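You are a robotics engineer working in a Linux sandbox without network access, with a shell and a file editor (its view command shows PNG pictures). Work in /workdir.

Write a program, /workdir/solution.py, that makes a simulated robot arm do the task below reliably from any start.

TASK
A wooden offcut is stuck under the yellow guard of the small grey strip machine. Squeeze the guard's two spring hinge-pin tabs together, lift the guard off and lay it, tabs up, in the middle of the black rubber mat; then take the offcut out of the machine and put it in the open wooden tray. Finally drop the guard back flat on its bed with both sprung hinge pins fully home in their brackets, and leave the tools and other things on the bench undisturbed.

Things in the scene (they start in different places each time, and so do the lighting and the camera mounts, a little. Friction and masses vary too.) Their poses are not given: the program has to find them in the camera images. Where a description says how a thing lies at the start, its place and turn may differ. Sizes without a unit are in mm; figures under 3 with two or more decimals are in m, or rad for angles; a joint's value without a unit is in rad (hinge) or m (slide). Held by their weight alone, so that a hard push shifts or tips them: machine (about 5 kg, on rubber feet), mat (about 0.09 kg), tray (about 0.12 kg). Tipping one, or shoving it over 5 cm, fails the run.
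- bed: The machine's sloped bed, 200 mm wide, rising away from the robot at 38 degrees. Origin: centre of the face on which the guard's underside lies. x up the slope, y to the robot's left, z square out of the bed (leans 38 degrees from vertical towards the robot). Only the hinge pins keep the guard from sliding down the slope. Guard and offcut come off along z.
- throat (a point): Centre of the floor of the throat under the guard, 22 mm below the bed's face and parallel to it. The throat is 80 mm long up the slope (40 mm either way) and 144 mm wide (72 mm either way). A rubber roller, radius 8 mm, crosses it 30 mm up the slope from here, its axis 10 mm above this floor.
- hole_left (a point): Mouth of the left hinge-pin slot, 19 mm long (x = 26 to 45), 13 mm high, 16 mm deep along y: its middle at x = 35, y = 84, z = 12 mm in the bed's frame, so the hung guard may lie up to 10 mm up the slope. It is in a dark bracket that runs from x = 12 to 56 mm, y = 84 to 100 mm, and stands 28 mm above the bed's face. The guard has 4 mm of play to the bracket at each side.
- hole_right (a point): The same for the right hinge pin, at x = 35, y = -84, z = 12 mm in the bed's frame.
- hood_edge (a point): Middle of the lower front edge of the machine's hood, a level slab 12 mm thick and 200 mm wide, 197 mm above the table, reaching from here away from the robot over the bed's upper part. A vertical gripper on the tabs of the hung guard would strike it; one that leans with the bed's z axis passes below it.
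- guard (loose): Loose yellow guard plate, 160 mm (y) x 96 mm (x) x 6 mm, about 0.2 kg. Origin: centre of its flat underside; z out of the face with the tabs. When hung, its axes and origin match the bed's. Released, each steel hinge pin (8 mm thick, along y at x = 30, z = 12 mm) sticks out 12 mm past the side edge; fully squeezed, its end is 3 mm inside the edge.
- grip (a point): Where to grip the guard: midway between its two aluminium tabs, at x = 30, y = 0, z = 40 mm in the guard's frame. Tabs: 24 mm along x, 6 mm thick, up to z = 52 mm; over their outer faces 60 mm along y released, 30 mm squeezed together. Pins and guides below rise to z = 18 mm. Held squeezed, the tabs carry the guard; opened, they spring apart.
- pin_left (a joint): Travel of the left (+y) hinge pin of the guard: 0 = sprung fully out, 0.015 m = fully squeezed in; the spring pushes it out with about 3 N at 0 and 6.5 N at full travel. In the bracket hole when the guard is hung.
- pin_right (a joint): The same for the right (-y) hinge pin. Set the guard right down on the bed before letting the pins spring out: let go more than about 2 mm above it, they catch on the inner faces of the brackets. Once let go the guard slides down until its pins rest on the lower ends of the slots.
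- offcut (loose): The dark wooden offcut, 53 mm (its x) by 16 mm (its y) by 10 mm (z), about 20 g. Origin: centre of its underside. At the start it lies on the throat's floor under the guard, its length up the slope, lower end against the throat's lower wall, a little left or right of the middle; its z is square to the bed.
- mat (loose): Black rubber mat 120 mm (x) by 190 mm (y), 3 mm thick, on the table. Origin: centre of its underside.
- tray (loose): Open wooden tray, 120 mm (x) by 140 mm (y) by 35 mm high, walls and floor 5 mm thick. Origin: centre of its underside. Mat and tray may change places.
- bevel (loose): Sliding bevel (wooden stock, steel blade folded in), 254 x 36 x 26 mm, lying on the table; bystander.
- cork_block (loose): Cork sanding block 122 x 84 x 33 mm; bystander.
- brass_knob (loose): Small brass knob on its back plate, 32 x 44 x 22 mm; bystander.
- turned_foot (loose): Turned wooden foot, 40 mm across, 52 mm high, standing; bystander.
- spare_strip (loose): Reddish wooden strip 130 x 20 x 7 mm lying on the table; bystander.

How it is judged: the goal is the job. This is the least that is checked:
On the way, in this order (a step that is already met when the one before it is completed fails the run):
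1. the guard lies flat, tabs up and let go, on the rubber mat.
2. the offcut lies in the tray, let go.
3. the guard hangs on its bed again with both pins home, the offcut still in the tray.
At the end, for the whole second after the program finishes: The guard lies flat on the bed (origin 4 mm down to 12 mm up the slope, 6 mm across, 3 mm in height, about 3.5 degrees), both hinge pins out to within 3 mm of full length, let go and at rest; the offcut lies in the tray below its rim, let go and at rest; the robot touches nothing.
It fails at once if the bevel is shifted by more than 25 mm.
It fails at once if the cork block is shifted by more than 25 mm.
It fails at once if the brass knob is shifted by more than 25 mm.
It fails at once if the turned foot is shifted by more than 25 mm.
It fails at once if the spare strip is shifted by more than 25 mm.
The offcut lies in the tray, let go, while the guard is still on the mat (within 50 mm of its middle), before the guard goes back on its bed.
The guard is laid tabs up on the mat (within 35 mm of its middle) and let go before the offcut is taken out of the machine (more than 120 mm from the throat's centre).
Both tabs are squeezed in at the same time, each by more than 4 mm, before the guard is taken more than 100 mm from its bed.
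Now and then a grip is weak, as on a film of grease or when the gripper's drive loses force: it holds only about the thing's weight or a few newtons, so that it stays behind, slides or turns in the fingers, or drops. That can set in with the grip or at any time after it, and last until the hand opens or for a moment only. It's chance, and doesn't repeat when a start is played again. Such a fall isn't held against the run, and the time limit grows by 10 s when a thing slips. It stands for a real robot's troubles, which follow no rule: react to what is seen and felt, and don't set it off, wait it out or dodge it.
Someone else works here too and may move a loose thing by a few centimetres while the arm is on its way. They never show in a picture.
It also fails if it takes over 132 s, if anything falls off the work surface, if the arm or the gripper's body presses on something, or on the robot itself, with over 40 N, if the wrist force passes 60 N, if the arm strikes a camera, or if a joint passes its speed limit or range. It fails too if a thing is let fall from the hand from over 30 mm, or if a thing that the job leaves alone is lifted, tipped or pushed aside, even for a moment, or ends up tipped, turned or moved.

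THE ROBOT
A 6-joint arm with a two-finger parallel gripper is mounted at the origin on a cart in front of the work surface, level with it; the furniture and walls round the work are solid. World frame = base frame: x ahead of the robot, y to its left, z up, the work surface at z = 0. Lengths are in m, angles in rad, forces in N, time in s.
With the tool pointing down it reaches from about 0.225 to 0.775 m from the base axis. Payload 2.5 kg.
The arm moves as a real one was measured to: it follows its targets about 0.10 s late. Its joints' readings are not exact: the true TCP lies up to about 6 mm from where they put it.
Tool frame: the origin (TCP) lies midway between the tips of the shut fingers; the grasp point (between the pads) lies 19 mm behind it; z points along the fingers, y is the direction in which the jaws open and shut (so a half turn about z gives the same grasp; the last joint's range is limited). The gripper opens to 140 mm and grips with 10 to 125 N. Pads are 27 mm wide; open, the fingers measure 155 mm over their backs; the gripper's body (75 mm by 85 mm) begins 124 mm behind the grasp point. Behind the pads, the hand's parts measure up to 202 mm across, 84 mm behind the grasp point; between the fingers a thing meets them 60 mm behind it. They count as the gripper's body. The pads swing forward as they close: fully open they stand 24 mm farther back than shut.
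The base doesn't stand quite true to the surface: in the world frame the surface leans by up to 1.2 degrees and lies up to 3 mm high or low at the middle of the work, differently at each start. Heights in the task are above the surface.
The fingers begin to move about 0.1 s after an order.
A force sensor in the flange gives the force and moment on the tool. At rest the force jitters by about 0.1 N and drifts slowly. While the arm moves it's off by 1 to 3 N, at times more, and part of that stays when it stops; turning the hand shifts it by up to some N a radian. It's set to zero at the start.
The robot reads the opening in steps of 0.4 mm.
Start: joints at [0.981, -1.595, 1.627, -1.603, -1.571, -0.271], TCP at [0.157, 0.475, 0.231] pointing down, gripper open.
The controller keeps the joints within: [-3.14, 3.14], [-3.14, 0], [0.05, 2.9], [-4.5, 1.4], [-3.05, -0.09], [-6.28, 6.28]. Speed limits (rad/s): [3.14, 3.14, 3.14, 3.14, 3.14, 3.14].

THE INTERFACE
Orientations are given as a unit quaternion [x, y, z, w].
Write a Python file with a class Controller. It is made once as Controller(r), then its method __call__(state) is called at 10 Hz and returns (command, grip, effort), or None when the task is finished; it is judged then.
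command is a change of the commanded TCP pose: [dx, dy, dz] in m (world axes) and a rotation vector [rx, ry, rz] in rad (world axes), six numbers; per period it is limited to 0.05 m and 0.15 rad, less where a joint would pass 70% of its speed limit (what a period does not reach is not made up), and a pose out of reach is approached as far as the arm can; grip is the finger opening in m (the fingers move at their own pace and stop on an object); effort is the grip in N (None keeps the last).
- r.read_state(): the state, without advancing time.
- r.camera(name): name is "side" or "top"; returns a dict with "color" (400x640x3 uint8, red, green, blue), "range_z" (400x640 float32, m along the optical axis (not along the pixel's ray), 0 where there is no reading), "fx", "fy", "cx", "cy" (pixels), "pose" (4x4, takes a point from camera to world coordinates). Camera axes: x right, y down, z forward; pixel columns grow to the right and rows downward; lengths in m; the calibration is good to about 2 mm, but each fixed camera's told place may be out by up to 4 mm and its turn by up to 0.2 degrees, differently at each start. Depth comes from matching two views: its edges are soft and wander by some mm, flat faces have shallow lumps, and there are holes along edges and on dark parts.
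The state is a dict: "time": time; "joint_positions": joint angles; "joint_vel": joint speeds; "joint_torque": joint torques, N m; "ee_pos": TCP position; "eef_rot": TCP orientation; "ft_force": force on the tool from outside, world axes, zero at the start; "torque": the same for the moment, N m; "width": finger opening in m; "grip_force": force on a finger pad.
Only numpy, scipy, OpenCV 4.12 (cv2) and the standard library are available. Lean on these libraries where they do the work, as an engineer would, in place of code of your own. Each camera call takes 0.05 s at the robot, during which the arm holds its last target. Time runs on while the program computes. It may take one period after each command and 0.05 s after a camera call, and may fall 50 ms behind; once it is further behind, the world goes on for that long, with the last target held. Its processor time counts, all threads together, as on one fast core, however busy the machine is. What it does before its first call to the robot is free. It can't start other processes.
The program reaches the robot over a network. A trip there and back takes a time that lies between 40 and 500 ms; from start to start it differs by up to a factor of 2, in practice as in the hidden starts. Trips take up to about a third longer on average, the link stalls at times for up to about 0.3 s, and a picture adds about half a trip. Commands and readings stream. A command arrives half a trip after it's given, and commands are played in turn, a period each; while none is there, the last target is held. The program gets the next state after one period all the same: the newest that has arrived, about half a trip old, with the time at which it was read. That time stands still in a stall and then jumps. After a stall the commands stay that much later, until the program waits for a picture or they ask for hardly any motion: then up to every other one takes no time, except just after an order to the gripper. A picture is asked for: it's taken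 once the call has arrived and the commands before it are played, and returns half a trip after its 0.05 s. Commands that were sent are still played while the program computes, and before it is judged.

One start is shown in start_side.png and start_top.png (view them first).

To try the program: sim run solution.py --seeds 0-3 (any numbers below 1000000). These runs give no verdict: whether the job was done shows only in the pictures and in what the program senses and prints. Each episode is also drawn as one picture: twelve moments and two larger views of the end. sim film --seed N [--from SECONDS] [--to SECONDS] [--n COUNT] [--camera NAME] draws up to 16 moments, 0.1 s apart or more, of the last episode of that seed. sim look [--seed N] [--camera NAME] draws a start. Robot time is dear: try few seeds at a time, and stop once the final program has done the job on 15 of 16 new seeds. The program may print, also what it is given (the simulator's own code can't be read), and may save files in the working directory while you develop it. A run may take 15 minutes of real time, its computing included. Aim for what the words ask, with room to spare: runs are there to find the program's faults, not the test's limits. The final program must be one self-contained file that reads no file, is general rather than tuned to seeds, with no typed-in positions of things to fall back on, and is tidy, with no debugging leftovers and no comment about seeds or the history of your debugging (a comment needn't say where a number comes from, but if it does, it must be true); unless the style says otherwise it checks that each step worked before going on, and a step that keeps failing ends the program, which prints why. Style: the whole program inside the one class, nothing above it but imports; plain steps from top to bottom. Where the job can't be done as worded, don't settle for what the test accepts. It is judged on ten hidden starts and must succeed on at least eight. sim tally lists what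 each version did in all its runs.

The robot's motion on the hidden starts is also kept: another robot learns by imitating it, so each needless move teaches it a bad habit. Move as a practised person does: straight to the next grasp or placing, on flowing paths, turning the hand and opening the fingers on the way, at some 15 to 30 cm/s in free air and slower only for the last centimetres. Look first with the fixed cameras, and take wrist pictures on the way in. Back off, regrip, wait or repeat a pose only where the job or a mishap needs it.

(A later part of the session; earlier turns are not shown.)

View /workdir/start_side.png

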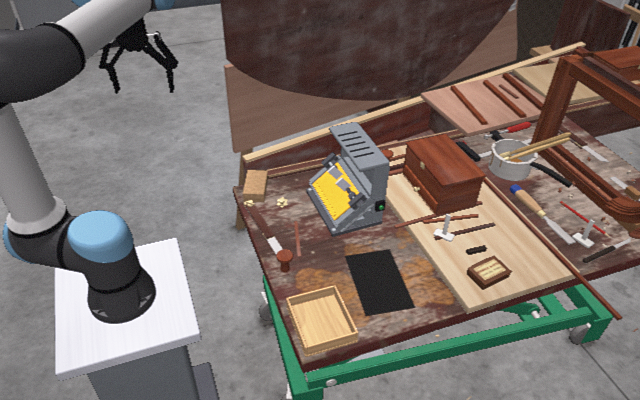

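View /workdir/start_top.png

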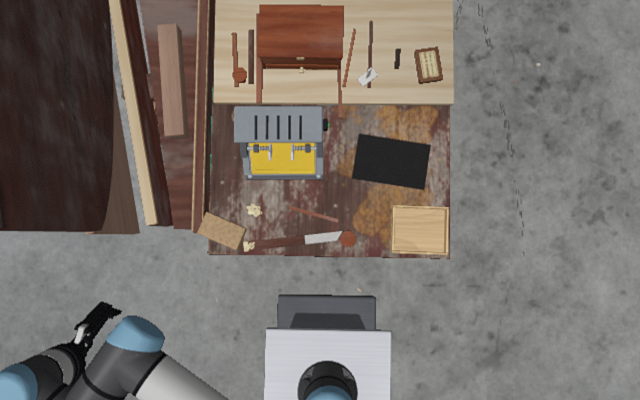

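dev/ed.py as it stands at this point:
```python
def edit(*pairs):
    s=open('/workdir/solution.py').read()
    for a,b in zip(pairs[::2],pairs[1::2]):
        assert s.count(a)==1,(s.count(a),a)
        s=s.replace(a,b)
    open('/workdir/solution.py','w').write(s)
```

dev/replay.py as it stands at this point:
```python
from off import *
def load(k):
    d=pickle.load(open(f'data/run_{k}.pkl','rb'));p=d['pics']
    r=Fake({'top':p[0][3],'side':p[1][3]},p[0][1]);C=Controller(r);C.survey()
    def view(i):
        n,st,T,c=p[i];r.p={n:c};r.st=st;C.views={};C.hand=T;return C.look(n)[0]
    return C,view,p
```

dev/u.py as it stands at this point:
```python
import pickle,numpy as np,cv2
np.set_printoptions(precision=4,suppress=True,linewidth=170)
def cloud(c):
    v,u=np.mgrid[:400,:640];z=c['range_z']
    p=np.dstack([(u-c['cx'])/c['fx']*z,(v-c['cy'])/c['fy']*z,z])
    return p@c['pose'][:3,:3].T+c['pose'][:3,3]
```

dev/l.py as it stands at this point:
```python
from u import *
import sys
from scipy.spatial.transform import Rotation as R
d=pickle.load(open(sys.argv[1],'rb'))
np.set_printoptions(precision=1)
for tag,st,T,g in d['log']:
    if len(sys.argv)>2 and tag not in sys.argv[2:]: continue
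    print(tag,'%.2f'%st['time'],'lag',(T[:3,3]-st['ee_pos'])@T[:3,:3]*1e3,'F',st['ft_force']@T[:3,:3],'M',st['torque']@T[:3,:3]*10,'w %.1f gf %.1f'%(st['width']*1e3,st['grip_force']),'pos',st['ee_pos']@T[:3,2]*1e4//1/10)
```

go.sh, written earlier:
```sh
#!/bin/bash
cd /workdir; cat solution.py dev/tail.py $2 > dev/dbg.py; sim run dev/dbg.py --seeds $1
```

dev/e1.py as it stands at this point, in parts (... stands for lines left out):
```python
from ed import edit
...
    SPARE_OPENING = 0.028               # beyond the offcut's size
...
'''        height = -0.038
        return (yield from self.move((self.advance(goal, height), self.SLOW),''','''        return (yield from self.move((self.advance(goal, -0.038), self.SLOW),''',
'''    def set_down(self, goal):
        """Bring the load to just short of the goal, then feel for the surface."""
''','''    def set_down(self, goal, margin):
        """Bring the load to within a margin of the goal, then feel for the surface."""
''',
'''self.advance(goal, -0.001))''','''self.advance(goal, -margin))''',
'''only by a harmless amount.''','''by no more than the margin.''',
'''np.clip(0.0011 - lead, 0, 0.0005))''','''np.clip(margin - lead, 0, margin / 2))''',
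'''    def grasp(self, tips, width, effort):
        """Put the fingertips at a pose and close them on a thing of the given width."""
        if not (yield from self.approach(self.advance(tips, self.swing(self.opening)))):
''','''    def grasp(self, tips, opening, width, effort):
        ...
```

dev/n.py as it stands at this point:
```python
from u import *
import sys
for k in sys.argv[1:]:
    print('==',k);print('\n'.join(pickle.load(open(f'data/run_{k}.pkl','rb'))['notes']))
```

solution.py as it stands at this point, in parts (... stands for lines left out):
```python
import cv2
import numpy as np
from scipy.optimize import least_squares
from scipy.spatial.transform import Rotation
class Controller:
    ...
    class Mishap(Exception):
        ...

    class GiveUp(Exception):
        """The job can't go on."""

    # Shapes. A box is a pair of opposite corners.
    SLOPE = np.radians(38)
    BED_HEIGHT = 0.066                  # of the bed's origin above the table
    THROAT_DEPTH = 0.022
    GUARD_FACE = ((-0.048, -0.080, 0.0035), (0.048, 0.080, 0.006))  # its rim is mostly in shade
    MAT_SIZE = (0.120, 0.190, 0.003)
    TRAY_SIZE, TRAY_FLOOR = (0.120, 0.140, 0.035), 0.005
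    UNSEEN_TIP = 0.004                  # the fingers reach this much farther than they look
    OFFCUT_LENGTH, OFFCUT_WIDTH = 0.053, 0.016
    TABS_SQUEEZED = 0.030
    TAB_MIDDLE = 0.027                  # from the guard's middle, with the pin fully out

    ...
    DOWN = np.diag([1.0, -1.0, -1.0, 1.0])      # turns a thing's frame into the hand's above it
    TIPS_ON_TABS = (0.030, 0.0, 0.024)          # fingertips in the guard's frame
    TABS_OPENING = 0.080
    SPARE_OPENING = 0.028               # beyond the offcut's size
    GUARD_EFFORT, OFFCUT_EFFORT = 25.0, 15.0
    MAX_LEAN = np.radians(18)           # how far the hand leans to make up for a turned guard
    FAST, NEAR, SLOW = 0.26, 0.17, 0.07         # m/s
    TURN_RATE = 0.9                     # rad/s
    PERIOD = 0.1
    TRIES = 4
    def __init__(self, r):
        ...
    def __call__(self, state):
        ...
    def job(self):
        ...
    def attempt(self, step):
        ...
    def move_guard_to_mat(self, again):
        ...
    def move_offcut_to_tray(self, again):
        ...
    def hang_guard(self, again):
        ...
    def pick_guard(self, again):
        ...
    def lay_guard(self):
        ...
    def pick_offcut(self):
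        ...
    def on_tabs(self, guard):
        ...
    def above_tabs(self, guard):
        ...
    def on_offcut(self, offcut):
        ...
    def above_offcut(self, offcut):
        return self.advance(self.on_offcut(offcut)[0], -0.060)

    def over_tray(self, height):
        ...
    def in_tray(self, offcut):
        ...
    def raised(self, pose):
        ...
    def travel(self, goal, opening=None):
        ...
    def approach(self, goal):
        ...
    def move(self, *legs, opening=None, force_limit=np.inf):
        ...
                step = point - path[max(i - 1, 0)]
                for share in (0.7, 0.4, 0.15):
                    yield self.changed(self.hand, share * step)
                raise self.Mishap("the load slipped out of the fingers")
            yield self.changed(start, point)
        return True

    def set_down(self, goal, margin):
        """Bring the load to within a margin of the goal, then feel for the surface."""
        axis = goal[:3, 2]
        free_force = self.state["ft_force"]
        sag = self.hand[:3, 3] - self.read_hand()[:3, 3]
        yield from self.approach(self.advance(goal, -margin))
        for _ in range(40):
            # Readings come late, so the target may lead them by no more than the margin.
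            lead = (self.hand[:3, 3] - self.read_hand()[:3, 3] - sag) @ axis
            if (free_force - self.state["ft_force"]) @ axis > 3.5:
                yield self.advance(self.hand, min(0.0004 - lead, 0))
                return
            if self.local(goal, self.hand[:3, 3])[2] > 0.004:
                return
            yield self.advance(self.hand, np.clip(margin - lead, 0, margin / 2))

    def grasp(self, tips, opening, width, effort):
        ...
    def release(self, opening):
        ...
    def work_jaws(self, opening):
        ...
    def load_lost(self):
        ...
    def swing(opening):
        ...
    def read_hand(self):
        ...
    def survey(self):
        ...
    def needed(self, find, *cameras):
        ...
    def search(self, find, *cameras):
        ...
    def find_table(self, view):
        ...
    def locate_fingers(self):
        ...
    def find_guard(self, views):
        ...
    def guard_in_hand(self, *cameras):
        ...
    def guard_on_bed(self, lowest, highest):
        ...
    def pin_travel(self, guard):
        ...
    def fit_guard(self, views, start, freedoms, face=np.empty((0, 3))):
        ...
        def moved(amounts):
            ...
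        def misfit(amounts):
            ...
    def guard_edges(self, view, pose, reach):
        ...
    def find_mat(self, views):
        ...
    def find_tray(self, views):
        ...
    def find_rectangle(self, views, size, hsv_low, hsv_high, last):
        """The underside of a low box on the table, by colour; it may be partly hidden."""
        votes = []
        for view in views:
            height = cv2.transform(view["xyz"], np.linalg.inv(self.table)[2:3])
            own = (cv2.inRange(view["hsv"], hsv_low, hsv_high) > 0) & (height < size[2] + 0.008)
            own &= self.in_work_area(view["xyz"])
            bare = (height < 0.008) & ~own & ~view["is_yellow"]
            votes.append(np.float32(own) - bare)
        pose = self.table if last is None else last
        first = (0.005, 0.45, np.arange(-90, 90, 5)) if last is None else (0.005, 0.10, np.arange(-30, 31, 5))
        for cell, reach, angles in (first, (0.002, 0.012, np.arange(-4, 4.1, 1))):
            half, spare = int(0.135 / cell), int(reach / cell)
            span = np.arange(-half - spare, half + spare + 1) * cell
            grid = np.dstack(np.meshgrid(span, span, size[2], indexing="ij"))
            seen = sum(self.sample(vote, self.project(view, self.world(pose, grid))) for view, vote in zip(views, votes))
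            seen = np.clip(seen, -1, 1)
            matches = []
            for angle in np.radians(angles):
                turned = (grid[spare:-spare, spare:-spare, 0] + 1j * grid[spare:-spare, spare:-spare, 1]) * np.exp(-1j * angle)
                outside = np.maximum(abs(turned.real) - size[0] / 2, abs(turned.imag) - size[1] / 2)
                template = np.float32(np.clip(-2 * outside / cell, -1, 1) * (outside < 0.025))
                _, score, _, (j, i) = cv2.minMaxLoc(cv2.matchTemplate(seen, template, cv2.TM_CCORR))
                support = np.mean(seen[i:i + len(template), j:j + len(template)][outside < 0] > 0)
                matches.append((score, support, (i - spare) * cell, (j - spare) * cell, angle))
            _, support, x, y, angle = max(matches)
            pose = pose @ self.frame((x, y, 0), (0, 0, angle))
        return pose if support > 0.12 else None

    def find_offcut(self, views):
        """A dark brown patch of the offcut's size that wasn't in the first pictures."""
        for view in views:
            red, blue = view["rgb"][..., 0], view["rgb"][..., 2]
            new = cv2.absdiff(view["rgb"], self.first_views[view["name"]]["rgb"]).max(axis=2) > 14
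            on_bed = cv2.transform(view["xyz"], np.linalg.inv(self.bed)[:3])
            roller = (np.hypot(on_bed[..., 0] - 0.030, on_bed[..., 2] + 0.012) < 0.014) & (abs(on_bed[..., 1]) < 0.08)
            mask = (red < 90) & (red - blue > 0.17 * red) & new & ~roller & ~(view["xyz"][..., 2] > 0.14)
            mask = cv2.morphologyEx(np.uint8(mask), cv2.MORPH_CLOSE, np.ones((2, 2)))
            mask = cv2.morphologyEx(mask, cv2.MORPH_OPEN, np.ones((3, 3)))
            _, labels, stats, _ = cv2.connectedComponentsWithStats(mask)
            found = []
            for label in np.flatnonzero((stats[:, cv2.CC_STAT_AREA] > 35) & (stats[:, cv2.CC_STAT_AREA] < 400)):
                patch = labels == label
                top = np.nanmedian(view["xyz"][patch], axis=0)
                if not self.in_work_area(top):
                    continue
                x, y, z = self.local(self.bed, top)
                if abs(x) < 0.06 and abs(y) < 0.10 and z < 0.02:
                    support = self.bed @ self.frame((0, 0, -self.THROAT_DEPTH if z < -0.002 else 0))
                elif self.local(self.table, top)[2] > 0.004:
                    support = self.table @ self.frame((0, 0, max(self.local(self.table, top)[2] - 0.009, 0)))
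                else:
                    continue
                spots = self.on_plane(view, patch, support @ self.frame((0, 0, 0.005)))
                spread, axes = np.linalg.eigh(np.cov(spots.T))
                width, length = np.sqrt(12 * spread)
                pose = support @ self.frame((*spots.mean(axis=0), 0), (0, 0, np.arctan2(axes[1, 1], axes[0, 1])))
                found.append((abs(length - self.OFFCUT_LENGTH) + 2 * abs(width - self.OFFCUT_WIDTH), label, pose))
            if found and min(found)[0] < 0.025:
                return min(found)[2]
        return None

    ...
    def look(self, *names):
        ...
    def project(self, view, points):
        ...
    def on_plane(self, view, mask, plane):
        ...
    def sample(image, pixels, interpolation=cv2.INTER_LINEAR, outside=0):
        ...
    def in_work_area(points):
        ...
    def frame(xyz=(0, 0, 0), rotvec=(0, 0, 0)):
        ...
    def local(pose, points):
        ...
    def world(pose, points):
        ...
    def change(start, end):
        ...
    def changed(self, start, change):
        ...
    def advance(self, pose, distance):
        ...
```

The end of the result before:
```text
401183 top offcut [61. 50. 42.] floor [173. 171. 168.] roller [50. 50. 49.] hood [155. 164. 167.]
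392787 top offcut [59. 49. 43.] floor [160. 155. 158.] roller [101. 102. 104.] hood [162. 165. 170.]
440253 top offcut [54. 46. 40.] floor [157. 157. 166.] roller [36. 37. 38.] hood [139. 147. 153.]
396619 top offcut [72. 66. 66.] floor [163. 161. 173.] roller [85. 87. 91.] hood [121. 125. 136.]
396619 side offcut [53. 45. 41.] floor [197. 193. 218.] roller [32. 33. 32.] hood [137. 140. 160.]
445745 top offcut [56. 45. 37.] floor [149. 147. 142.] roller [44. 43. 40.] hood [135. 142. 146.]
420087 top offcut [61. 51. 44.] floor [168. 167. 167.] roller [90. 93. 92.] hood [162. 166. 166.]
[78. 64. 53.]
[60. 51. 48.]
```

```bash
cd /workdir; cat > dev/e3.py <<'E'
from ed import edit
import re
s=open('/workdir/solution.py').read()
a=s.index('        votes = []\n');b=s.index('    def find_offcut')
edit(s[a:b],'''        points, votes = [], []
        for view in views:
            inside = self.in_work_area(view["xyz"])
            xyz, hsv = view["xyz"][inside], view["hsv"][inside]
            height = self.local(self.table, xyz)[:, 2]
            hued = np.all((hsv[:, :2] >= hsv_low[:2]) & (hsv[:, :2] <= hsv_high[:2]), axis=1)
            lit = (hsv[:, 2] >= hsv_low[2]) & (hsv[:, 2] <= hsv_high[2])
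            own = hued & (lit | (height > 0.012)) & (height < size[2] + 0.008)     # walls may be in shade
            bare = ~own & (height < 0.008) & ~view["is_yellow"][inside]
            points.append(xyz[own | bare])
            votes.append(np.where(own[own | bare], 1, -1))
        points, votes = np.concatenate(points), np.concatenate(votes)

        pose = self.table if last is None else last
        coarse = (0.005, 0.45, np.arange(-90, 90, 5)) if last is None else (0.005, 0.10, np.arange(-30, 31, 5))
        for cell, reach, angles in (coarse, (0.002, 0.012, np.arange(-4, 5))):
            half, spare = int(0.135 / cell), int(reach / cell)
            cells = np.int32(np.round(self.local(pose, points)[:, :2] / cell)) + half + spare
            seen = np.zeros((2 * (half + spare) + 1,) * 2, np.float32)
            within = np.all((cells >= 0) & (cells < len(seen)), axis=1)
            np.add.at(seen, tuple(cells[within].T), votes[within])
            x, y = np.mgrid[-half:half + 1, -half:half + 1] * cell
            matches = []
            for angle in np.radians(angles):
                outside = np.maximum(abs(x * np.cos(angle) + y * np.sin(angle)) - size[0] / 2,
                                     abs(y * np.cos(angle) - x * np.sin(angle)) - size[1] / 2)
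                template = np.float32(np.clip(-outside / 0.003, -1, 1) * (outside < 0.020))
                _, score, _, (j, i) = cv2.minMaxLoc(cv2.matchTemplate(seen, template, cv2.TM_CCORR))
                matches.append((score, (i - spare) * cell, (j - spare) * cell, angle))
            _, dx, dy, angle = max(matches)
            pose = pose @ self.frame((dx, dy, 0), (0, 0, angle))
        covered = np.all(abs(self.local(pose, points)[:, :2]) < np.array(size[:2]) / 2, axis=1)
        return pose if np.sum(votes[covered]) > 250 else None

''',
'''            red, blue = view["rgb"][..., 0], view["rgb"][..., 2]
            new = cv2.absdiff(view["rgb"], self.first_views[view["name"]]["rgb"]).max(axis=2) > 14
''','''            first = self.first_views[view["name"]]
            hood = self.project(first, self.world(self.machine, np.array([self.HOOD_SPOTS])))
            grey = self.sample(first["rgb"], hood).mean(axis=(0, 1))
            red, _, blue = cv2.split(cv2.GaussianBlur(view["rgb"], (3, 3), 0))
            brown = (red < 105) & (red * grey[2] > 1.27 * blue * grey[0])
            change = cv2.GaussianBlur(view["rgb"] - first["rgb"], (3, 3), 0)
            new = cv2.transform(abs(change), np.ones((1, 3))) > 30
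''',
'''            mask = (red < 90) & (red - blue > 0.17 * red) & new & ~roller & ~(view["xyz"][..., 2] > 0.14)
            mask = cv2.morphologyEx(np.uint8(mask), cv2.MORPH_CLOSE, np.ones((2, 2)))
            mask = cv2.morphologyEx(mask, cv2.MORPH_OPEN, np.ones((3, 3)))
''','''            mask = np.uint8(brown & new & ~roller & ~(view["xyz"][..., 2] > 0.14))
            mask = cv2.morphologyEx(mask, cv2.MORPH_OPEN, np.ones((3, 3)))
''',
'''min(found)[0] < 0.025''','''min(found)[0] < 0.030''',
'''    THROAT_DEPTH = 0.022
''','''    THROAT_DEPTH = 0.022
    HOOD_SPOTS = ((0.05, -0.08, 0.143), (0.05, 0.08, 0.143), (0.07, -0.08, 0.143), (0.07, 0.08, 0.143))
''',
'''[0], -0.060)''','''[0], -0.066)''',
'''    def set_down(self, goal, margin):
        """Bring the load to within a margin of the goal, then feel for the surface."""
''','''    def set_down(self, goal, margin):
        """Bring the load to just short of the goal, then feel for the surface."""
''',
'self.advance(goal, -margin))','self.advance(goal, -0.001))',
'0.0018)','0.002)','[2] > 0.004:\n                return','[2] > 0.005:\n                return',
)
E
python3 dev/e3.py; cat > dev/t5.py <<'E'
from replay import *
import sys
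def rel(F,T): return None if T is None else P(np.linalg.inv(F)@T)
for k in sys.argv[1:]:
    t=time.time();C,view,p=load(k);print(k,P(C.mat),P(C.tray),round(time.time()-t,2))
    for i in range(0,len(p)):
        v=[view(i)];t=time.time()
        print('  ',i,p[i][0],'mat',rel(C.mat,C.find_mat(v)),'tray',rel(C.tray,C.find_tray(v)),'off',rel(C.bed,C.find_offcut(v)),round(time.time()-t,2))
E
python3 dev/t5.py 420087 401183 392787 440253 396619 445745
```

```text
420087 [ 630.  -176.4    1.2] [ 0.5  0.1 -8. ] [ 442.5 -191.     1.4] [0.5 0.1 1. ] 0.51
   0 top mat [0. 0. 0.] [-0. -0.  1.] tray [0. 2. 0.] [-0.  0.  1.] off None 0.33
   1 side mat [ 2.  -0.2  0. ] [-0. -0. -1.] tray [0. 0. 0.] [-0.  0. -1.] off None 0.35
   2 top mat [0. 0. 0.] [-0. -0. -1.] tray [0. 2. 0.] [-0.  0.  1.] off None 0.33
   3 side mat [ 2.  -0.2  0. ] [-0. -0. -1.] tray [ 0. -2.  0.] [-0.  0. -1.] off None 0.34
   4 side mat [ 2.2 -1.8  0. ] [-0. -0.  1.] tray [0. 0. 0.] [-0.  0. -1.] off None 0.35
   5 top mat [0. 0. 0.] [-0. -0.  1.] tray [0. 2. 0.] [-0.  0.  1.] off None 0.33
   6 top mat [0. 0. 0.] [-0. -0. -1.] tray [0. 2. 0.] [-0.  0.  1.] off None 0.35
   7 side mat [ 1.8 -2.2  0. ] [-0. -0. -1.] tray [ 0. -2.  0.] [-0.  0. -1.] off None 0.33
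   8 top mat None tray [0. 3. 0.] [-0.  0. -1.] off [ -77.2 -342.   -18.9] [ -57.8    1.3 -167.9] 0.32
   9 side mat [ 2.  -0.2  0. ] [-0. -0. -1.] tray [0. 0. 0.] [-0.  0. -1.] off [ -77.5 -343.7  -19.3] [ -57.8    1.3 -167.9] 0.34
   10 top mat [0. 0. 0.] [-0. -0. -1.] tray [0. 2. 0.] [-0.  0.  1.] off [ -77.5 -342.1  -19.7] [ -58.     1.  -168.5] 0.37
   11 side mat [ 0.2 -2.   0. ] [-0. -0.  1.] tray [0. 0. 0.] [-0.  0. -1.] off [ -78.2 -342.4  -21. ] [ -57.8    1.3 -167.8] 0.34
   12 top mat [0. 0. 0.] [-0. -0.  1.] tray [0. 2. 0.] [-0.  0.  1.] off [ -78.9 -342.5  -21.7] [ -58.     1.  -168.5] 0.33
   13 top mat [0. 0. 0.] [-0. -0.  1.] tray [0. 2. 0.] [-0.  0.  1.] off [ -78.2 -342.3  -20.8] [ -58.     1.  -168.5] 0.36
401183 [ 616.5 -161.4    0.1] [ 0.7 -0.2  3. ] [ 414.3 -204.6   -1. ] [ 0.7 -0.2  3. ] 0.48
   0 top mat [-0.2  2.   0. ] [ 0. -0.  1.] tray [-0.  5. -0.] [ 0. -0.  0.] off None 0.36
   1 side mat [2.  0.2 0. ] [ 0. -0.  1.] tray [-0. -0. -0.] [ 0. -0.  0.] off None 0.35
   2 top mat [ 0. -0.  0.] [ 0. -0. -1.] tray [0. 4. 0.] [ 0. -0.  0.] off None 0.35
   3 side mat [ 2.  -0.2  0. ] [ 0. -0. -1.] tray [-0. -0. -0.] [ 0. -0.  0.] off None 0.35
   4 side mat [17.  -9.8  0. ] [ 0. -0.  1.] tray [-0. -0. -0.] [ 0. -0.  0.] off None 0.35
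   5 top mat [15.2 -8.   0. ] [ 0. -0. -1.] tray [-0.  5. -0.] [ 0. -0.  0.] off [-14.3  -7.  -22. ] [ -0.    0.  176.2] 0.36
392787 [ 443.4 -188.9   -3.4] [ 0.  -0.9  1. ] [610.1 -74.7  -0.6] [ 0.  -0.9  4. ] 0.45
   0 top mat [0. 0. 0.] [-0.  0.  1.] tray [ 0.  2. -0.] [ 0. -0. -1.] off None 0.36
   1 side mat [-0.2  2.   0. ] [-0.  0.  1.] tray [-2. -2. -0.] [ 0. -0.  1.] off None 0.28
   2 top mat [0. 0. 0.] [-0.  0.  1.] tray [ 0.  2. -0.] [ 0. -0. -1.] off None 0.32
   3 side mat [-2.  -0.2  0. ] [-0.  0.  1.] tray [-2.  0. -0.] [ 0. -0.  1.] off None 0.28
   4 side mat [-12.8  23.2   0. ] [-0.  0.  1.] tray [16.2 -2.7 -0. ] [ 0. -0. -2.] off None 0.34
   5 top mat [-13.2  22.2   0. ] [-0.  0.  1.] tray [ 0.  0. -0.] [ 0. -0. -1.] off [-12.    7.6 -22. ] [ -0.   -0.  176.5] 0.34
440253 [ 417.4 -195.3    4.6] [-0.3  1.   2. ] [ 604.3 -150.1    1. ] [-0.3  1.   7. ] 0.46
   0 top mat [ 0.  0. -0.] [0. 0. 1.] tray [0. 0. 0.] [-0. -0.  1.] off None 0.3
   1 side mat [ 0.  0. -0.] [0. 0. 1.] tray [0. 0. 0.] [-0. -0. -0.] off None 0.28
   2 top mat [ 0.  0. -0.] [0. 0. 1.] tray [0. 2. 0.] [-0. -0.  1.] off None 0.33
   3 side mat [ 0.  0. -0.] [0. 0. 1.] tray [0. 0. 0.] [-0. -0.  1.] off None 0.26
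   4 side mat [ 1.8 -2.8  0. ] [ 0. -0.  1.] tray [ 0. -2.  0.] [-0. -0.  1.] off None 0.26
   5 top mat [ 0.  0. -0.] [0. 0. 1.] tray [0. 0. 0.] [-0. -0.  1.] off None 0.26
396619 [ 634.1 -166.6   -3. ] [ 0.9 -0.1  8. ] [ 481.8 -221.9   -3.9] [ 0.9 -0.  -1. ] 0.38
   0 top mat [-2.  -0.2  0. ] [-0. -0.  1.] tray [-2.  2.  0.] [-0. -0.  1.] off None 0.27
   1 side mat [-0.2  2.   0. ] [-0. -0.  1.] tray [2. 0. 0.] [-0. -0.  1.] off None 0.26
   2 top mat [-2.  -0.2  0. ] [-0. -0.  1.] tray [-2.  0. -0.] [-0. -0.  1.] off None 0.27
   3 side mat [0.2 2.  0. ] [ 0. -0. -1.] tray [ 3.  0. -0.] [-0. -0.  1.] off None 0.27
   4 side mat [-0.2  2.   0. ] [-0. -0.  1.] tray [2. 0. 0.] [-0. -0.  1.] off [-14.6 -13.4 -22. ] [  0.  -0. 176.] 0.27
   5 top mat [-2.  -0.2  0. ] [-0. -0.  1.] tray [-2.  2.  0.] [-0. -0.  1.] off None 0.27
   6 side mat [-0.2  2.   0. ] [-0. -0.  1.] tray [2. 0. 0.] [-0. -0.  1.] off [-15.8 -13.4 -22. ] [  0.   -0.  176.5] 0.28
445745 [ 620.  -159.7   -4. ] [-0.2  1.  -6. ] [ 423.1 -179.9   -0.5] [-0.1  1.   6. ] 0.37
   0 top mat [ 0. -0.  0.] [-0. -0.  1.] tray [0. 0. 0.] [-0. -0.  1.] off None 0.27
   1 side mat [ 0. -0.  0.] [-0. -0. -1.] tray [0. 0. 0.] [-0.  0. -1.] off None 0.33
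   2 top mat [ 0. -0.  0.] [-0. -0.  1.] tray [0. 0. 0.] [-0. -0. -0.] off None 0.32
   3 side mat [0.2 2.  0. ] [-0. -0. -1.] tray [-2.   0.2  0. ] [-0.  0. -1.] off None 0.36
   4 side mat [-1.   0.3 -0. ] [-0. -0.  1.] tray [-2.   0.2  0. ] [-0.  0. -1.] off [-18.2  10.9 -22. ] [ -0.   -0.  175.2] 0.38
   5 top mat [ 0. -0.  0.] [-0. -0.  1.] tray [0. 0. 0.] [-0. -0.  1.] off [-13.2  10.7 -22. ] [ -0.    0.  176.3] 0.37
```

```bash
cd /workdir; cat > dev/t6.py <<'E'
from replay import *
cols=[]
for k,i in(('420087',5),('440253',5),('396619',5),('445745',5),('420087',7)):
    C,view,p=load(k);v=view(i);first=C.first_views[v['name']]
    grey=C.sample(first['rgb'],C.project(first,C.world(C.machine,np.array([C.HOOD_SPOTS])))).mean((0,1));print(grey)
    red,_,blue=cv2.split(cv2.GaussianBlur(v['rgb'],(3,3),0))
    c=C.project(v,C.bed[:3,3] if i==5 else p[i][2][:3,3]).astype(int)-30;s=np.s_[c[1]:c[1]+60,c[0]:c[0]+60]
    ratio=red*grey[2]/(blue*grey[0]+1)
    ob=cv2.transform(v['xyz'],np.linalg.inv(C.bed)[:3]);roller=(np.hypot(ob[...,0]-.03,ob[...,2]+.012)<.014)&(abs(ob[...,1])<.08)
    m=np.dstack([roller,(red<105)&(ratio>1.27),v['xyz'][...,2]>.14]).astype('u1')*255
    cols.append(np.vstack([v['color'][s][...,::-1],cv2.applyColorMap(np.clip((ratio[s]-.9)*300,0,255).astype('u1'),cv2.COLORMAP_TURBO),m[s]]))
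cv2.imwrite('dev/all.png',cv2.resize(np.hstack(cols),None,fx=6,fy=6,interpolation=0))
E
python3 dev/t6.py
```

View /workdir/dev/all.png

```text
[165.1357 170.1482 170.0771]
[137.2466 144.4707 150.7861]
[123.3301 127.6802 138.4849]
[132.6318 139.8711 142.7842]
[166.1724 170.6147 174.3745]
```

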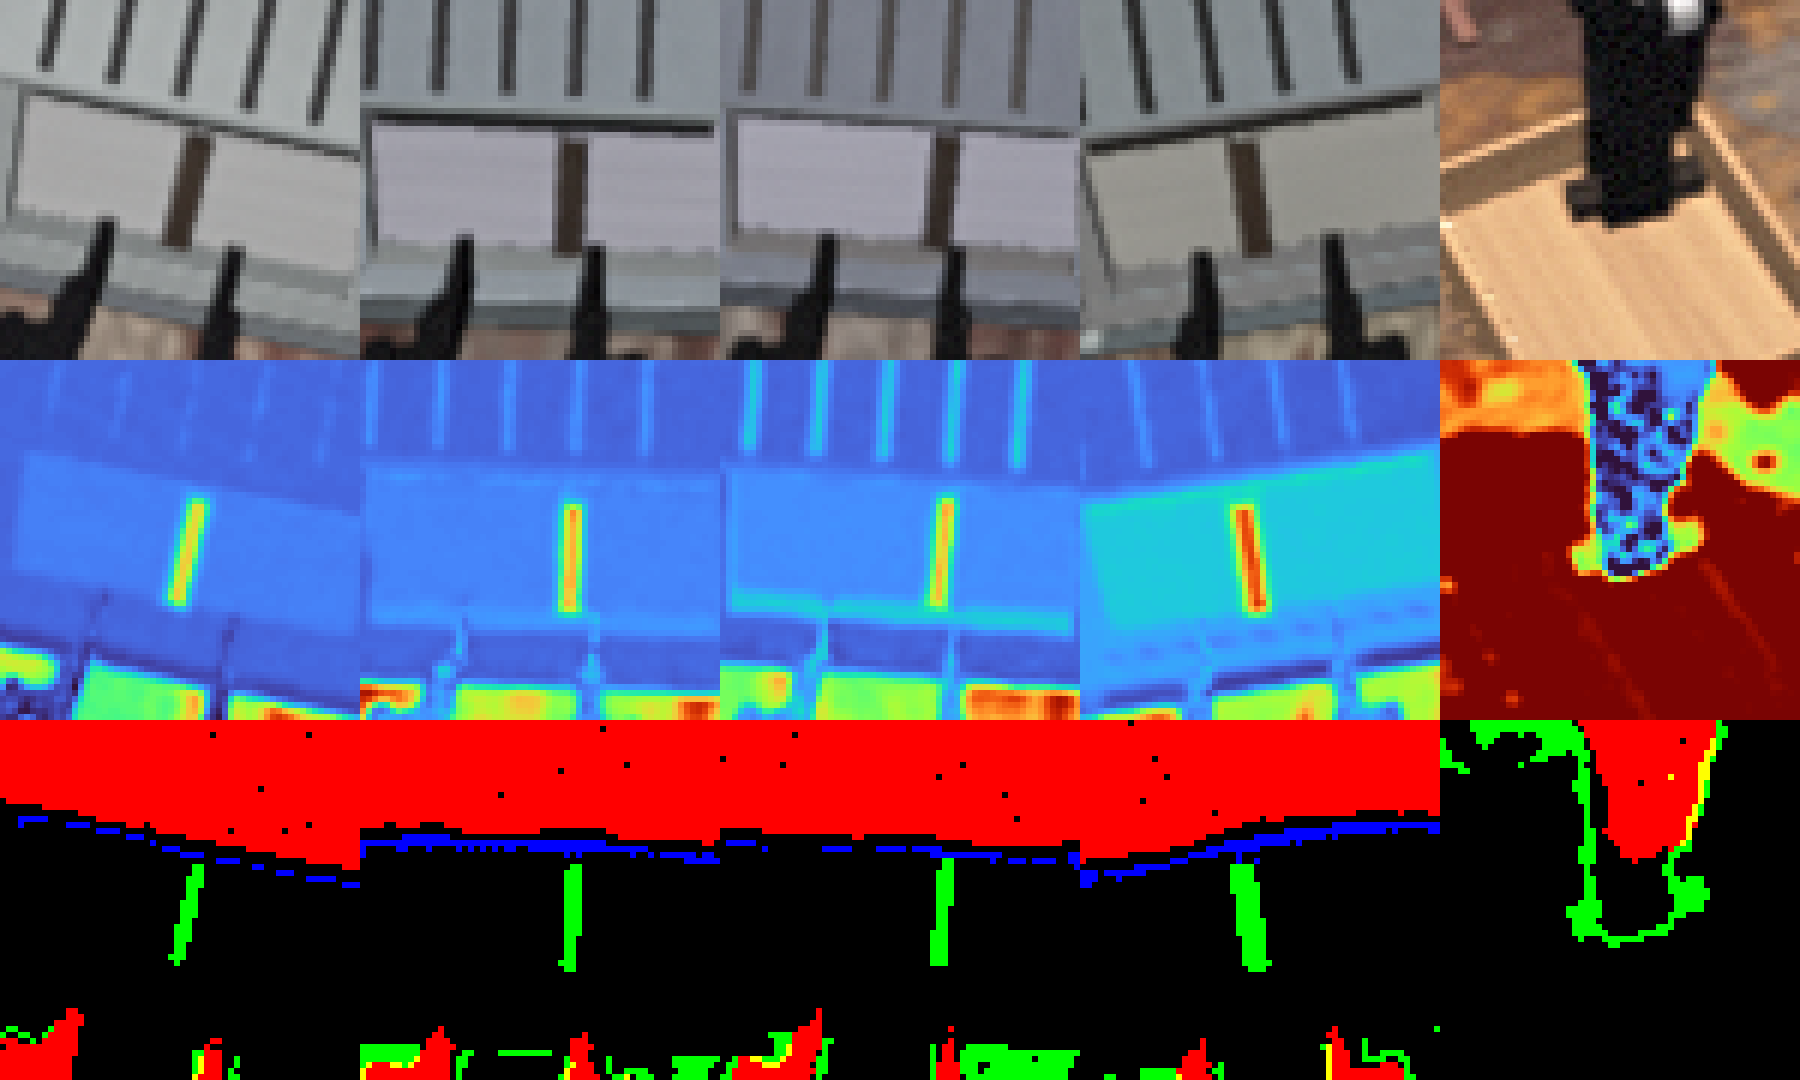

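```bash
cd /workdir; cat > dev/e4.py <<'E'
from ed import edit
edit('''            red, _, blue = cv2.split(cv2.GaussianBlur(view["rgb"], (3, 3), 0))
            brown = (red < 105) & (red * grey[2] > 1.27 * blue * grey[0])
''','''            red, _, blue = cv2.split(view["rgb"])
            brown = (red < 105) & (cv2.GaussianBlur(red - blue * grey[0] / grey[2], (3, 3), 0) > 10.5)
''')
E
python3 dev/e4.py; python3 dev/t5.py 420087 401183 392787 440253 396619 445745 | sed 's/mat.*off/off/' | grep -v "^   [0-3] "; dev/go.sh 1-4
```

```text
420087 [ 630.  -176.4    1.2] [ 0.5  0.1 -8. ] [ 442.5 -191.     1.4] [0.5 0.1 1. ] 0.56
   4 side off [-13.6   4.1 -22. ] [ -0.   -0.  175.1] 0.31
   5 top off [-14.1   1.4 -22. ] [ -0.   -0.  176.7] 0.35
   6 top off [-13.6  -1.6 -22. ] [  0.  -0. 176.] 0.3
   7 side off None 0.32
   8 top off [ -78.  -342.   -18.9] [ -58.1    0.9 -168.6] 0.31
   9 side off [ -77.3 -343.6  -19.6] [ -58.3    0.6 -169.2] 0.28
   10 top off [ -77.8 -342.3  -19.5] [ -57.8    1.4 -167.7] 0.28
   11 side off [ -78.  -342.   -21.1] [ -58.3    0.5 -169.3] 0.29
   12 top off [ -79.1 -342.7  -21.5] [ -57.8    1.4 -167.7] 0.28
   13 top off [ -78.5 -342.5  -20.6] [ -57.8    1.4 -167.7] 0.28
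401183 [ 616.5 -161.4    0.1] [ 0.7 -0.2  3. ] [ 414.3 -204.6   -1. ] [ 0.7 -0.2  3. ] 0.39
   4 side off [-12.1  -6.1 -22. ] [ -0.   -0.  169.8] 0.26
   5 top off [-15.   -7.2 -22. ] [ -0.   -0.  177.6] 0.3
392787 [ 443.4 -188.9   -3.4] [ 0.  -0.9  1. ] [610.1 -74.7  -0.6] [ 0.  -0.9  4. ] 0.39
   4 side off None 0.25
   5 top off [-14.4   7.8 -22. ] [ -0.   -0.  176.9] 0.26
440253 [ 417.4 -195.3    4.6] [-0.3  1.   2. ] [ 604.3 -150.1    1. ] [-0.3  1.   7. ] 0.53
   4 side off None 0.31
   5 top off [-16.7  -8.3 -22. ] [ -0.    0.  178.3] 0.29
396619 [ 634.1 -166.6   -3. ] [ 0.9 -0.1  8. ] [ 481.8 -221.9   -3.9] [ 0.9 -0.  -1. ] 0.37
   4 side off [-14.9 -12.4 -22. ] [  0.   -0.  172.4] 0.25
   5 top off [-14.7 -14.6 -22. ] [ -0.    0.  175.7] 0.27
   6 side off [-15.4 -12.6 -22. ] [  0.    0.  173.6] 0.25
445745 [ 620.  -159.7   -4. ] [-0.2  1.  -6. ] [ 423.1 -179.9   -0.5] [-0.1  1.   6. ] 0.34
   4 side off [-16.3  11.1 -22. ] [  0.  -0. 175.] 0.28
   5 top off [-15.5  10.4 -22. ] [  0.   -0.  175.8] 0.32
seed 1: ran (39.29 s, 0.97 s of it while the program computed)
  peaks (forces smoothed over 0.04 s; joint_speed as a share of its limit): {'wrist_N': 19.55, 'joint_speed': 0.33}
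  printed:
    Done: the guard hangs on both pins and the offcut is in the tray.
    log 445745
seed 2: ran (43.58 s, 0.8 s of it while the program computed)
  peaks (forces smoothed over 0.04 s; joint_speed as a share of its limit): {'wrist_N': 17.45, 'joint_speed': 0.3}; upsets: ['mat was moved 19 mm at 9.9 s']
  printed:
    Done: the guard hangs on both pins and the offcut is in the tray.
    log 401183
seed 3: ran (38.46 s, 1.01 s of it while the program computed)
  peaks (forces smoothed over 0.04 s; joint_speed as a share of its limit): {'wrist_N': 30.77, 'joint_speed': 0.38}; upsets: ['mat was moved 25 mm at 8.2 s']
  printed:
    Done: the guard hangs on both pins and the offcut is in the tray.
    log 392787
seed 4: ran (39.28 s, 0.9 s of it while the program computed)
  peaks (forces smoothed over 0.04 s; joint_speed as a share of its limit): {'wrist_N': 30.08, 'joint_speed': 0.32}
  printed:
    Done: the guard hangs on both pins and the offcut is in the tray.
    log 440253
seed 1 drawn, picture: /workdir/pics/film_19_1.png
seed 2 drawn, picture: /workdir/pics/film_19_2.png
seed 3 drawn, picture: /workdir/pics/film_19_3.png
seed 4 drawn, picture: /workdir/pics/film_19_4.png
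4 run
```

```bash
cd /workdir; cat > dev/pk.py <<'E'
from u import *
import sys,itertools
for k in sys.argv[1:]:
    d=pickle.load(open(f'data/run_{k}.pkl','rb'));L=d['log']
    F=np.array([l[1]['ft_force']@l[2][:3,:3] for l in L]);b=np.median(F[30:],0);f=np.linalg.norm(F-b,axis=1)
    out=[]
    for big,g in itertools.groupby(range(30,len(L)),lambda i:f[i]>8):
        g=list(g)
        if big:i=max(g,key=lambda i:f[i]);out.append('%.1f:%s:%.0f'%(L[i][1]['time'],'/'.join(L[i][0].split('/')[-3:]),f[i]))
    print(k,out)
E
python3 dev/n.py 445745 401183 392787 440253 | grep -vE "^[0-4]\.. "; python3 dev/pk.py 445745 401183 392787 440253;  python3 dev/l.py data/run_392787.pkl | sed 's/pos.*//;s/^[a-z_]*\///' | tail -32
```

View /workdir/pics/film_19_3.png

```text
== 445745
10.2 guard 1 mat [-4.  -1.2 55.9] [-0.1  0.7 -0.8]
10.2 in_hand [-34.   -1.2 -23.1] [-0.1  0.7 -0.8] w 0.027972
10.2 mat 1 mat [1.  0.5 0. ] [-0. -0.  1.]
12.3 set_down beyond goal -0.5
16.3 guard 1 mat [1.6 0.1 2.7] [-0.4 -3.8  0.1]
16.3 mat 1 mat [0. 0. 0.] [ 0.  0. -1.]
16.3 offcut 1 bed [-15.4  10.4 -22. ] [  0.   -0.  176.3]
16.3 offcut 1 bed [-15.4  10.4 -22. ] [  0.   -0.  176.3]
22.1 tray 1 tray [-2.   0.2  0. ] [-0.  0. -2.]
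27.1 tray 2 tray [2. 0. 0.] [0. 0. 1.]
27.1 offcut 2 tray [-3.  -2.2  3.1] [  0.  -0. 169.]
27.1 guard 2 mat [0.8 0.6 3.3] [ 0.2 -0.1  1.1]
33.4 guard 2 bed [ 6.3  0.8 42.4] [-0.4  0.9 -0.7]
33.4 in_hand [-28.2   0.8 -23.6] [-0.4  0.9 -0.7] w 0.027972
35.5 set_down beyond goal 0.3
35.9 on_bed bed [ 4.7 -0.1 -0. ] [ 0.  0. -0.]
37.8 on_bed bed [ 0.1 -0.3  0. ] [ 0.  0. -0.]
37.8 pins [ 0.7158 -0.5374]
== 401183
5.1 offset [5.6 1.4 6.3]
5.1 guard 2 bed [ 0.5 -0.6  1.6] [ 0.  -1.8  0.1]
11.3 guard 1 mat [-3.1 -1.6 52.5] [-0.6  2.  -0.3]
11.3 in_hand [-33.1  -1.6 -26.5] [-0.6  2.  -0.3] w 0.027972
11.3 mat 1 mat [17.  -9.8  0. ] [ 0. -0.  1.]
14.5 set_down beyond goal 2.3
18.7 guard 1 mat [-0.5  1.   4.1] [-1.  -2.7  0.2]
18.7 mat 1 mat [-1.8  2.2  0. ] [-0.  0. -2.]
18.7 offcut 1 bed [-14.8  -7.2 -22. ] [  0.   -0.  177.2]
18.7 offcut 1 bed [-14.8  -7.2 -22. ] [  0.   -0.  177.2]
24.9 tray 1 tray [-0. -0. -0.] [ 0. -0.  0.]
30.3 tray 2 tray [ 0.  3. -0.] [ 0. -0.  0.]
30.3 offcut 2 tray [-3.  -4.8  2.7] [ -0.   -0.  176.8]
30.3 guard 2 mat [ 3.3 -1.3  0.3] [ 0.1 -0.3  2.4]
37.4 guard 2 bed [ 4.5  1.3 45. ] [ 0.1 -0.7 -0.8]
37.4 in_hand [-30.    1.3 -21. ] [ 0.1 -0.7 -0.8] w 0.027972
39.4 set_down beyond goal -0.7
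40.0 on_bed bed [ 5.2 -0.   0. ] [ 0.   0.  -0.3]
42.1 on_bed bed [ 0.  -0.2  0. ] [ 0.  -0.  -0.2]
42.1 pins [ 0.6121 -0.2269]
== 392787
9.9 guard 1 mat [-4.6 -0.1 54.2] [-0.4  2.  -0.6]
9.9 in_hand [-34.6  -0.1 -24.8] [-0.4  2.  -0.6] w 0.027972
9.9 mat 1 mat [-13.2  22.2   0. ] [-0.  0.  1.]
12.9 set_down beyond goal 2.7
16.6 guard 1 mat [ 0.9 -1.8  2.8] [-1.  -1.  -0.1]
16.6 mat 1 mat [ 0. -0. -0.] [-0. -0. -1.]
16.6 offcut 1 bed [-14.4   7.8 -22. ] [ -0.   -0.  176.9]
16.6 offcut 1 bed [-14.4   7.8 -22. ] [ -0.   -0.  176.9]
22.2 tray 1 tray [-2. -2. -0.] [ 0. -0. -1.]
26.9 tray 2 tray [ 1.  2. -0.] [-0.  0.  1.]
26.9 offcut 2 tray [-4.7 -5.1  5.9] [  0.   -0.  176.4]
26.9 guard 2 mat [ 0.8 -1.5  1.6] [-0.2 -0.7  0.5]
32.9 guard 2 bed [ 6.6  1.  42.3] [-0.   0.1 -0.7]
32.9 in_hand [-27.9   1.  -23.7] [-0.   0.1 -0.7] w 0.027972
34.9 set_down beyond goal -0.0
35.3 on_bed bed [ 5.7 -0.4  0. ] [ 0.  -0.  -0.1]
37.0 on_bed bed [ 0.1 -0.4  0. ] [ 0. -0. -0.]
37.0 pins [ 0.8531 -0.6628]
== 440253
10.3 guard 1 mat [-3.4 -2.1 53.9] [-0.7  2.4 -0.3]
10.3 in_hand [-33.4  -2.1 -25.1] [-0.7  2.4 -0.3] w 0.027972
10.3 mat 1 mat [ 1.8 -2.8  0. ] [ 0. -0.  1.]
12.8 set_down beyond goal 2.0
16.6 guard 1 mat [-1.4  1.5  2.5] [ 0.1  0.2 -0.4]
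16.6 mat 1 mat [-2.2  3.2 -0. ] [ 0.  0. -1.]
16.6 offcut 1 bed [-16.4  -8.2 -22. ] [ -0.   -0.  177.9]
16.6 offcut 1 bed [-16.4  -8.2 -22. ] [ -0.   -0.  177.9]
22.5 tray 1 tray [-2.  -0.2  0. ] [-0. -0.  2.]
27.2 tray 2 tray [ 2. -0.  0.] [ 0.  0. -1.]
27.2 offcut 2 tray [-3.7 -1.2  4.1] [  0.   -0.  173.3]
27.2 guard 2 mat [ 3.2 -2.6  0.1] [ 0.1 -1.   1. ]
33.4 guard 2 bed [ 5.3  1.1 44.2] [-0.3 -0.  -1.2]
33.4 in_hand [-29.2   1.1 -21.8] [-0.3 -0.  -1.2] w 0.027972
35.4 set_down beyond goal -0.6
35.9 on_bed bed [ 5.3 -0.1  0. ] [ 0.   0.  -0.1]
37.9 on_bed bed [-0.  -0.1 -0. ] [ 0.  -0.  -0.2]
37.9 pins [ 0.3437 -0.4383]
445745 ['12.5:lay_guard/release/work_jaws:19', '18.7:move_offcut_to_tray/travel/move:13']
401183 ['14.8:lay_guard/release/work_jaws:16', '40.7:hang_guard/move:8']
392787 ['13.1:lay_guard/release/work_jaws:30', '35.6:hang_guard/release/work_jaws:17', '35.8:hang_guard/release:9']
440253 ['13.0:lay_guard/release/work_jaws:32', '35.4:hang_guard/release/work_jaws:12']
set_down/set_down/approach/move 33.17 lag [-1.1  0.4  7.1] F [-1.   2.1  0.6] M [ -0.1 -16.7   0.2] w 28.0 gf 24.4 
set_down/set_down/approach/move 33.27 lag [-1.6  0.6 13.1] F [-0.9  2.1  0.3] M [  0.1 -16.6   0.1] w 28.0 gf 24.4 
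set_down/set_down/approach/move 33.37 lag [-1.6  0.6 19.4] F [-0.8  2.4  0.4] M [  0.  -16.6   0.4] w 28.0 gf 24.4 
set_down/set_down/approach/move 33.48 lag [-1.2  0.5 23.9] F [-1.4  2.2 -0. ] M [  0.2 -16.5   0.2] w 28.0 gf 24.4 
set_down/set_down/approach/move 33.58 lag [-0.6  0.3 25.8] F [-0.7  2.1  0.4] M [  0.3 -16.8   0.2] w 28.0 gf 24.4 
set_down/set_down/approach/move 33.67 lag [-0.1  0.1 24.9] F [-1.   1.5  1.3] M [  0.1 -16.8   0.1] w 28.0 gf 24.4 
set_down/set_down/approach/move 33.78 lag [ 0.3  0.  20.3] F [-0.7  1.7  1. ] M [  0.1 -16.9   0.2] w 28.0 gf 24.4 
set_down/set_down/approach/move 33.88 lag [ 0.4 -0.  15.3] F [-1.2  1.4  0.5] M [  0.  -16.8   0.2] w 28.0 gf 24.4 
set_down/set_down/approach/move 33.98 lag [ 0.5 -0.   9.6] F [-1.   1.8  1. ] M [  0.1 -16.7   0.2] w 28.0 gf 24.4 
set_down/set_down/approach/move 34.08 lag [ 0.5 -0.   5. ] F [-0.6  2.2  1.5] M [  0.1 -16.6   0.2] w 28.0 gf 24.4 
set_down/set_down 34.17 lag [ 0.5 -0.   2. ] F [-0.8  2.   1.1] M [  0.  -16.7   0.2] w 28.0 gf 24.4 
set_down/set_down 34.28 lag [ 0.5 -0.   0.9] F [-1.   1.9  1.1] M [  0.1 -16.7   0.2] w 28.0 gf 24.4 
set_down/set_down 34.38 lag [ 0.4 -0.   0.9] F [-1.   1.8  0.6] M [  0.1 -16.6   0.2] w 28.0 gf 24.4 
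set_down/set_down 34.48 lag [ 0.4 -0.   0.9] F [-1.   1.5  0.5] M [ -0.1 -16.9   0.3] w 28.0 gf 24.4 
set_down/set_down 34.58 lag [ 0.4 -0.   0.9] F [-1.   1.8  0.3] M [ -0.2 -17.    0.2] w 28.0 gf 24.4 
set_down/set_down 34.68 lag [0.3 0.  0.9] F [-1.6  1.4 -2.4] M [ -0.3 -18.1   0.3] w 28.0 gf 24.4 
set_down/set_down 34.77 lag [0.2 0.  0.2] F [ -4.    2.2 -11.7] M [ -2.6 -25.3   0.4] w 28.0 gf 25.6 
release/work_jaws 34.87 lag [0.1 0.1 0.8] F [ -4.6   2.4 -14.6] M [ -3.4 -27.5   0.6] w 28.0 gf 25.9 
release/work_jaws 35.36 lag [0.  0.1 1.7] F [ -3.8   2.2 -12.1] M [ -3.  -23.8   0.4] w 28.0 gf 25.6 
release/work_jaws 35.48 lag [-0.   0.   2.9] F [ -3.7   2.2 -12. ] M [ -2.8 -23.8   0.3] w 28.0 gf 25.6 
release/work_jaws 35.57 lag [-0.   0.   4.3] F [ -4.6   2.4 -15.8] M [ -3.8 -27.4   0.5] w 28.0 gf 26.1 
release/work_jaws 35.67 lag [0.2 0.1 5.2] F [-1.9  2.1 -7.5] M [  0.3 -20.1   0.1] w 38.2 gf 5.5 
release 35.77 lag [0.2 0.1 4.3] F [-2.7  2.2 -8.7] M [  0.9 -21.8   0.3] w 48.8 gf 4.3 
move 35.88 lag [0.3 0.1 1.2] F [-2.6  2.  -6.3] M [  1.1 -21.4   0.3] w 59.0 gf 3.2 
move 35.96 lag [ 0.   0.  -5.5] F [ 0.4  1.8 -1.3] M [ -0.  -12.    0.2] w 69.2 gf 0.0 
move 36.05 lag [  0.   -0.  -18.3] F [ 0.3  2.1 -0.6] M [ -0.1 -12.    0.2] w 79.4 gf 0.0 
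move 36.17 lag [  0.1  -0.  -32.3] F [ 0.4  1.8 -0.7] M [  0.1 -12.3   0.3] w 80.1 gf 0.0 
move 36.27 lag [  0.2  -0.  -42.7] F [0.6 1.9 0.2] M [ -0.1 -12.1   0.2] w 80.1 gf 0.0 
move 36.37 lag [  0.2  -0.1 -44.4] F [0.6 1.8 0.7] M [ -0.1 -12.3   0.2] w 80.1 gf 0.0 
move 36.47 lag [  0.2  -0.1 -37. ] F [ 0.1  3.  -0. ] M [ -0.1 -12.2   0.1] w 80.1 gf 0.0 
move 36.56 lag [ -0.   -0.  -25.6] F [ 0.3  1.5 -0.1] M [ -0.  -12.3   0.1] w 80.1 gf 0.0 
 36.67 lag [ -0.2   0.1 -11.7] F [ 0.3  1.5 -1.3] M [  0. -12.   0.] w 80.1 gf 0.0
```

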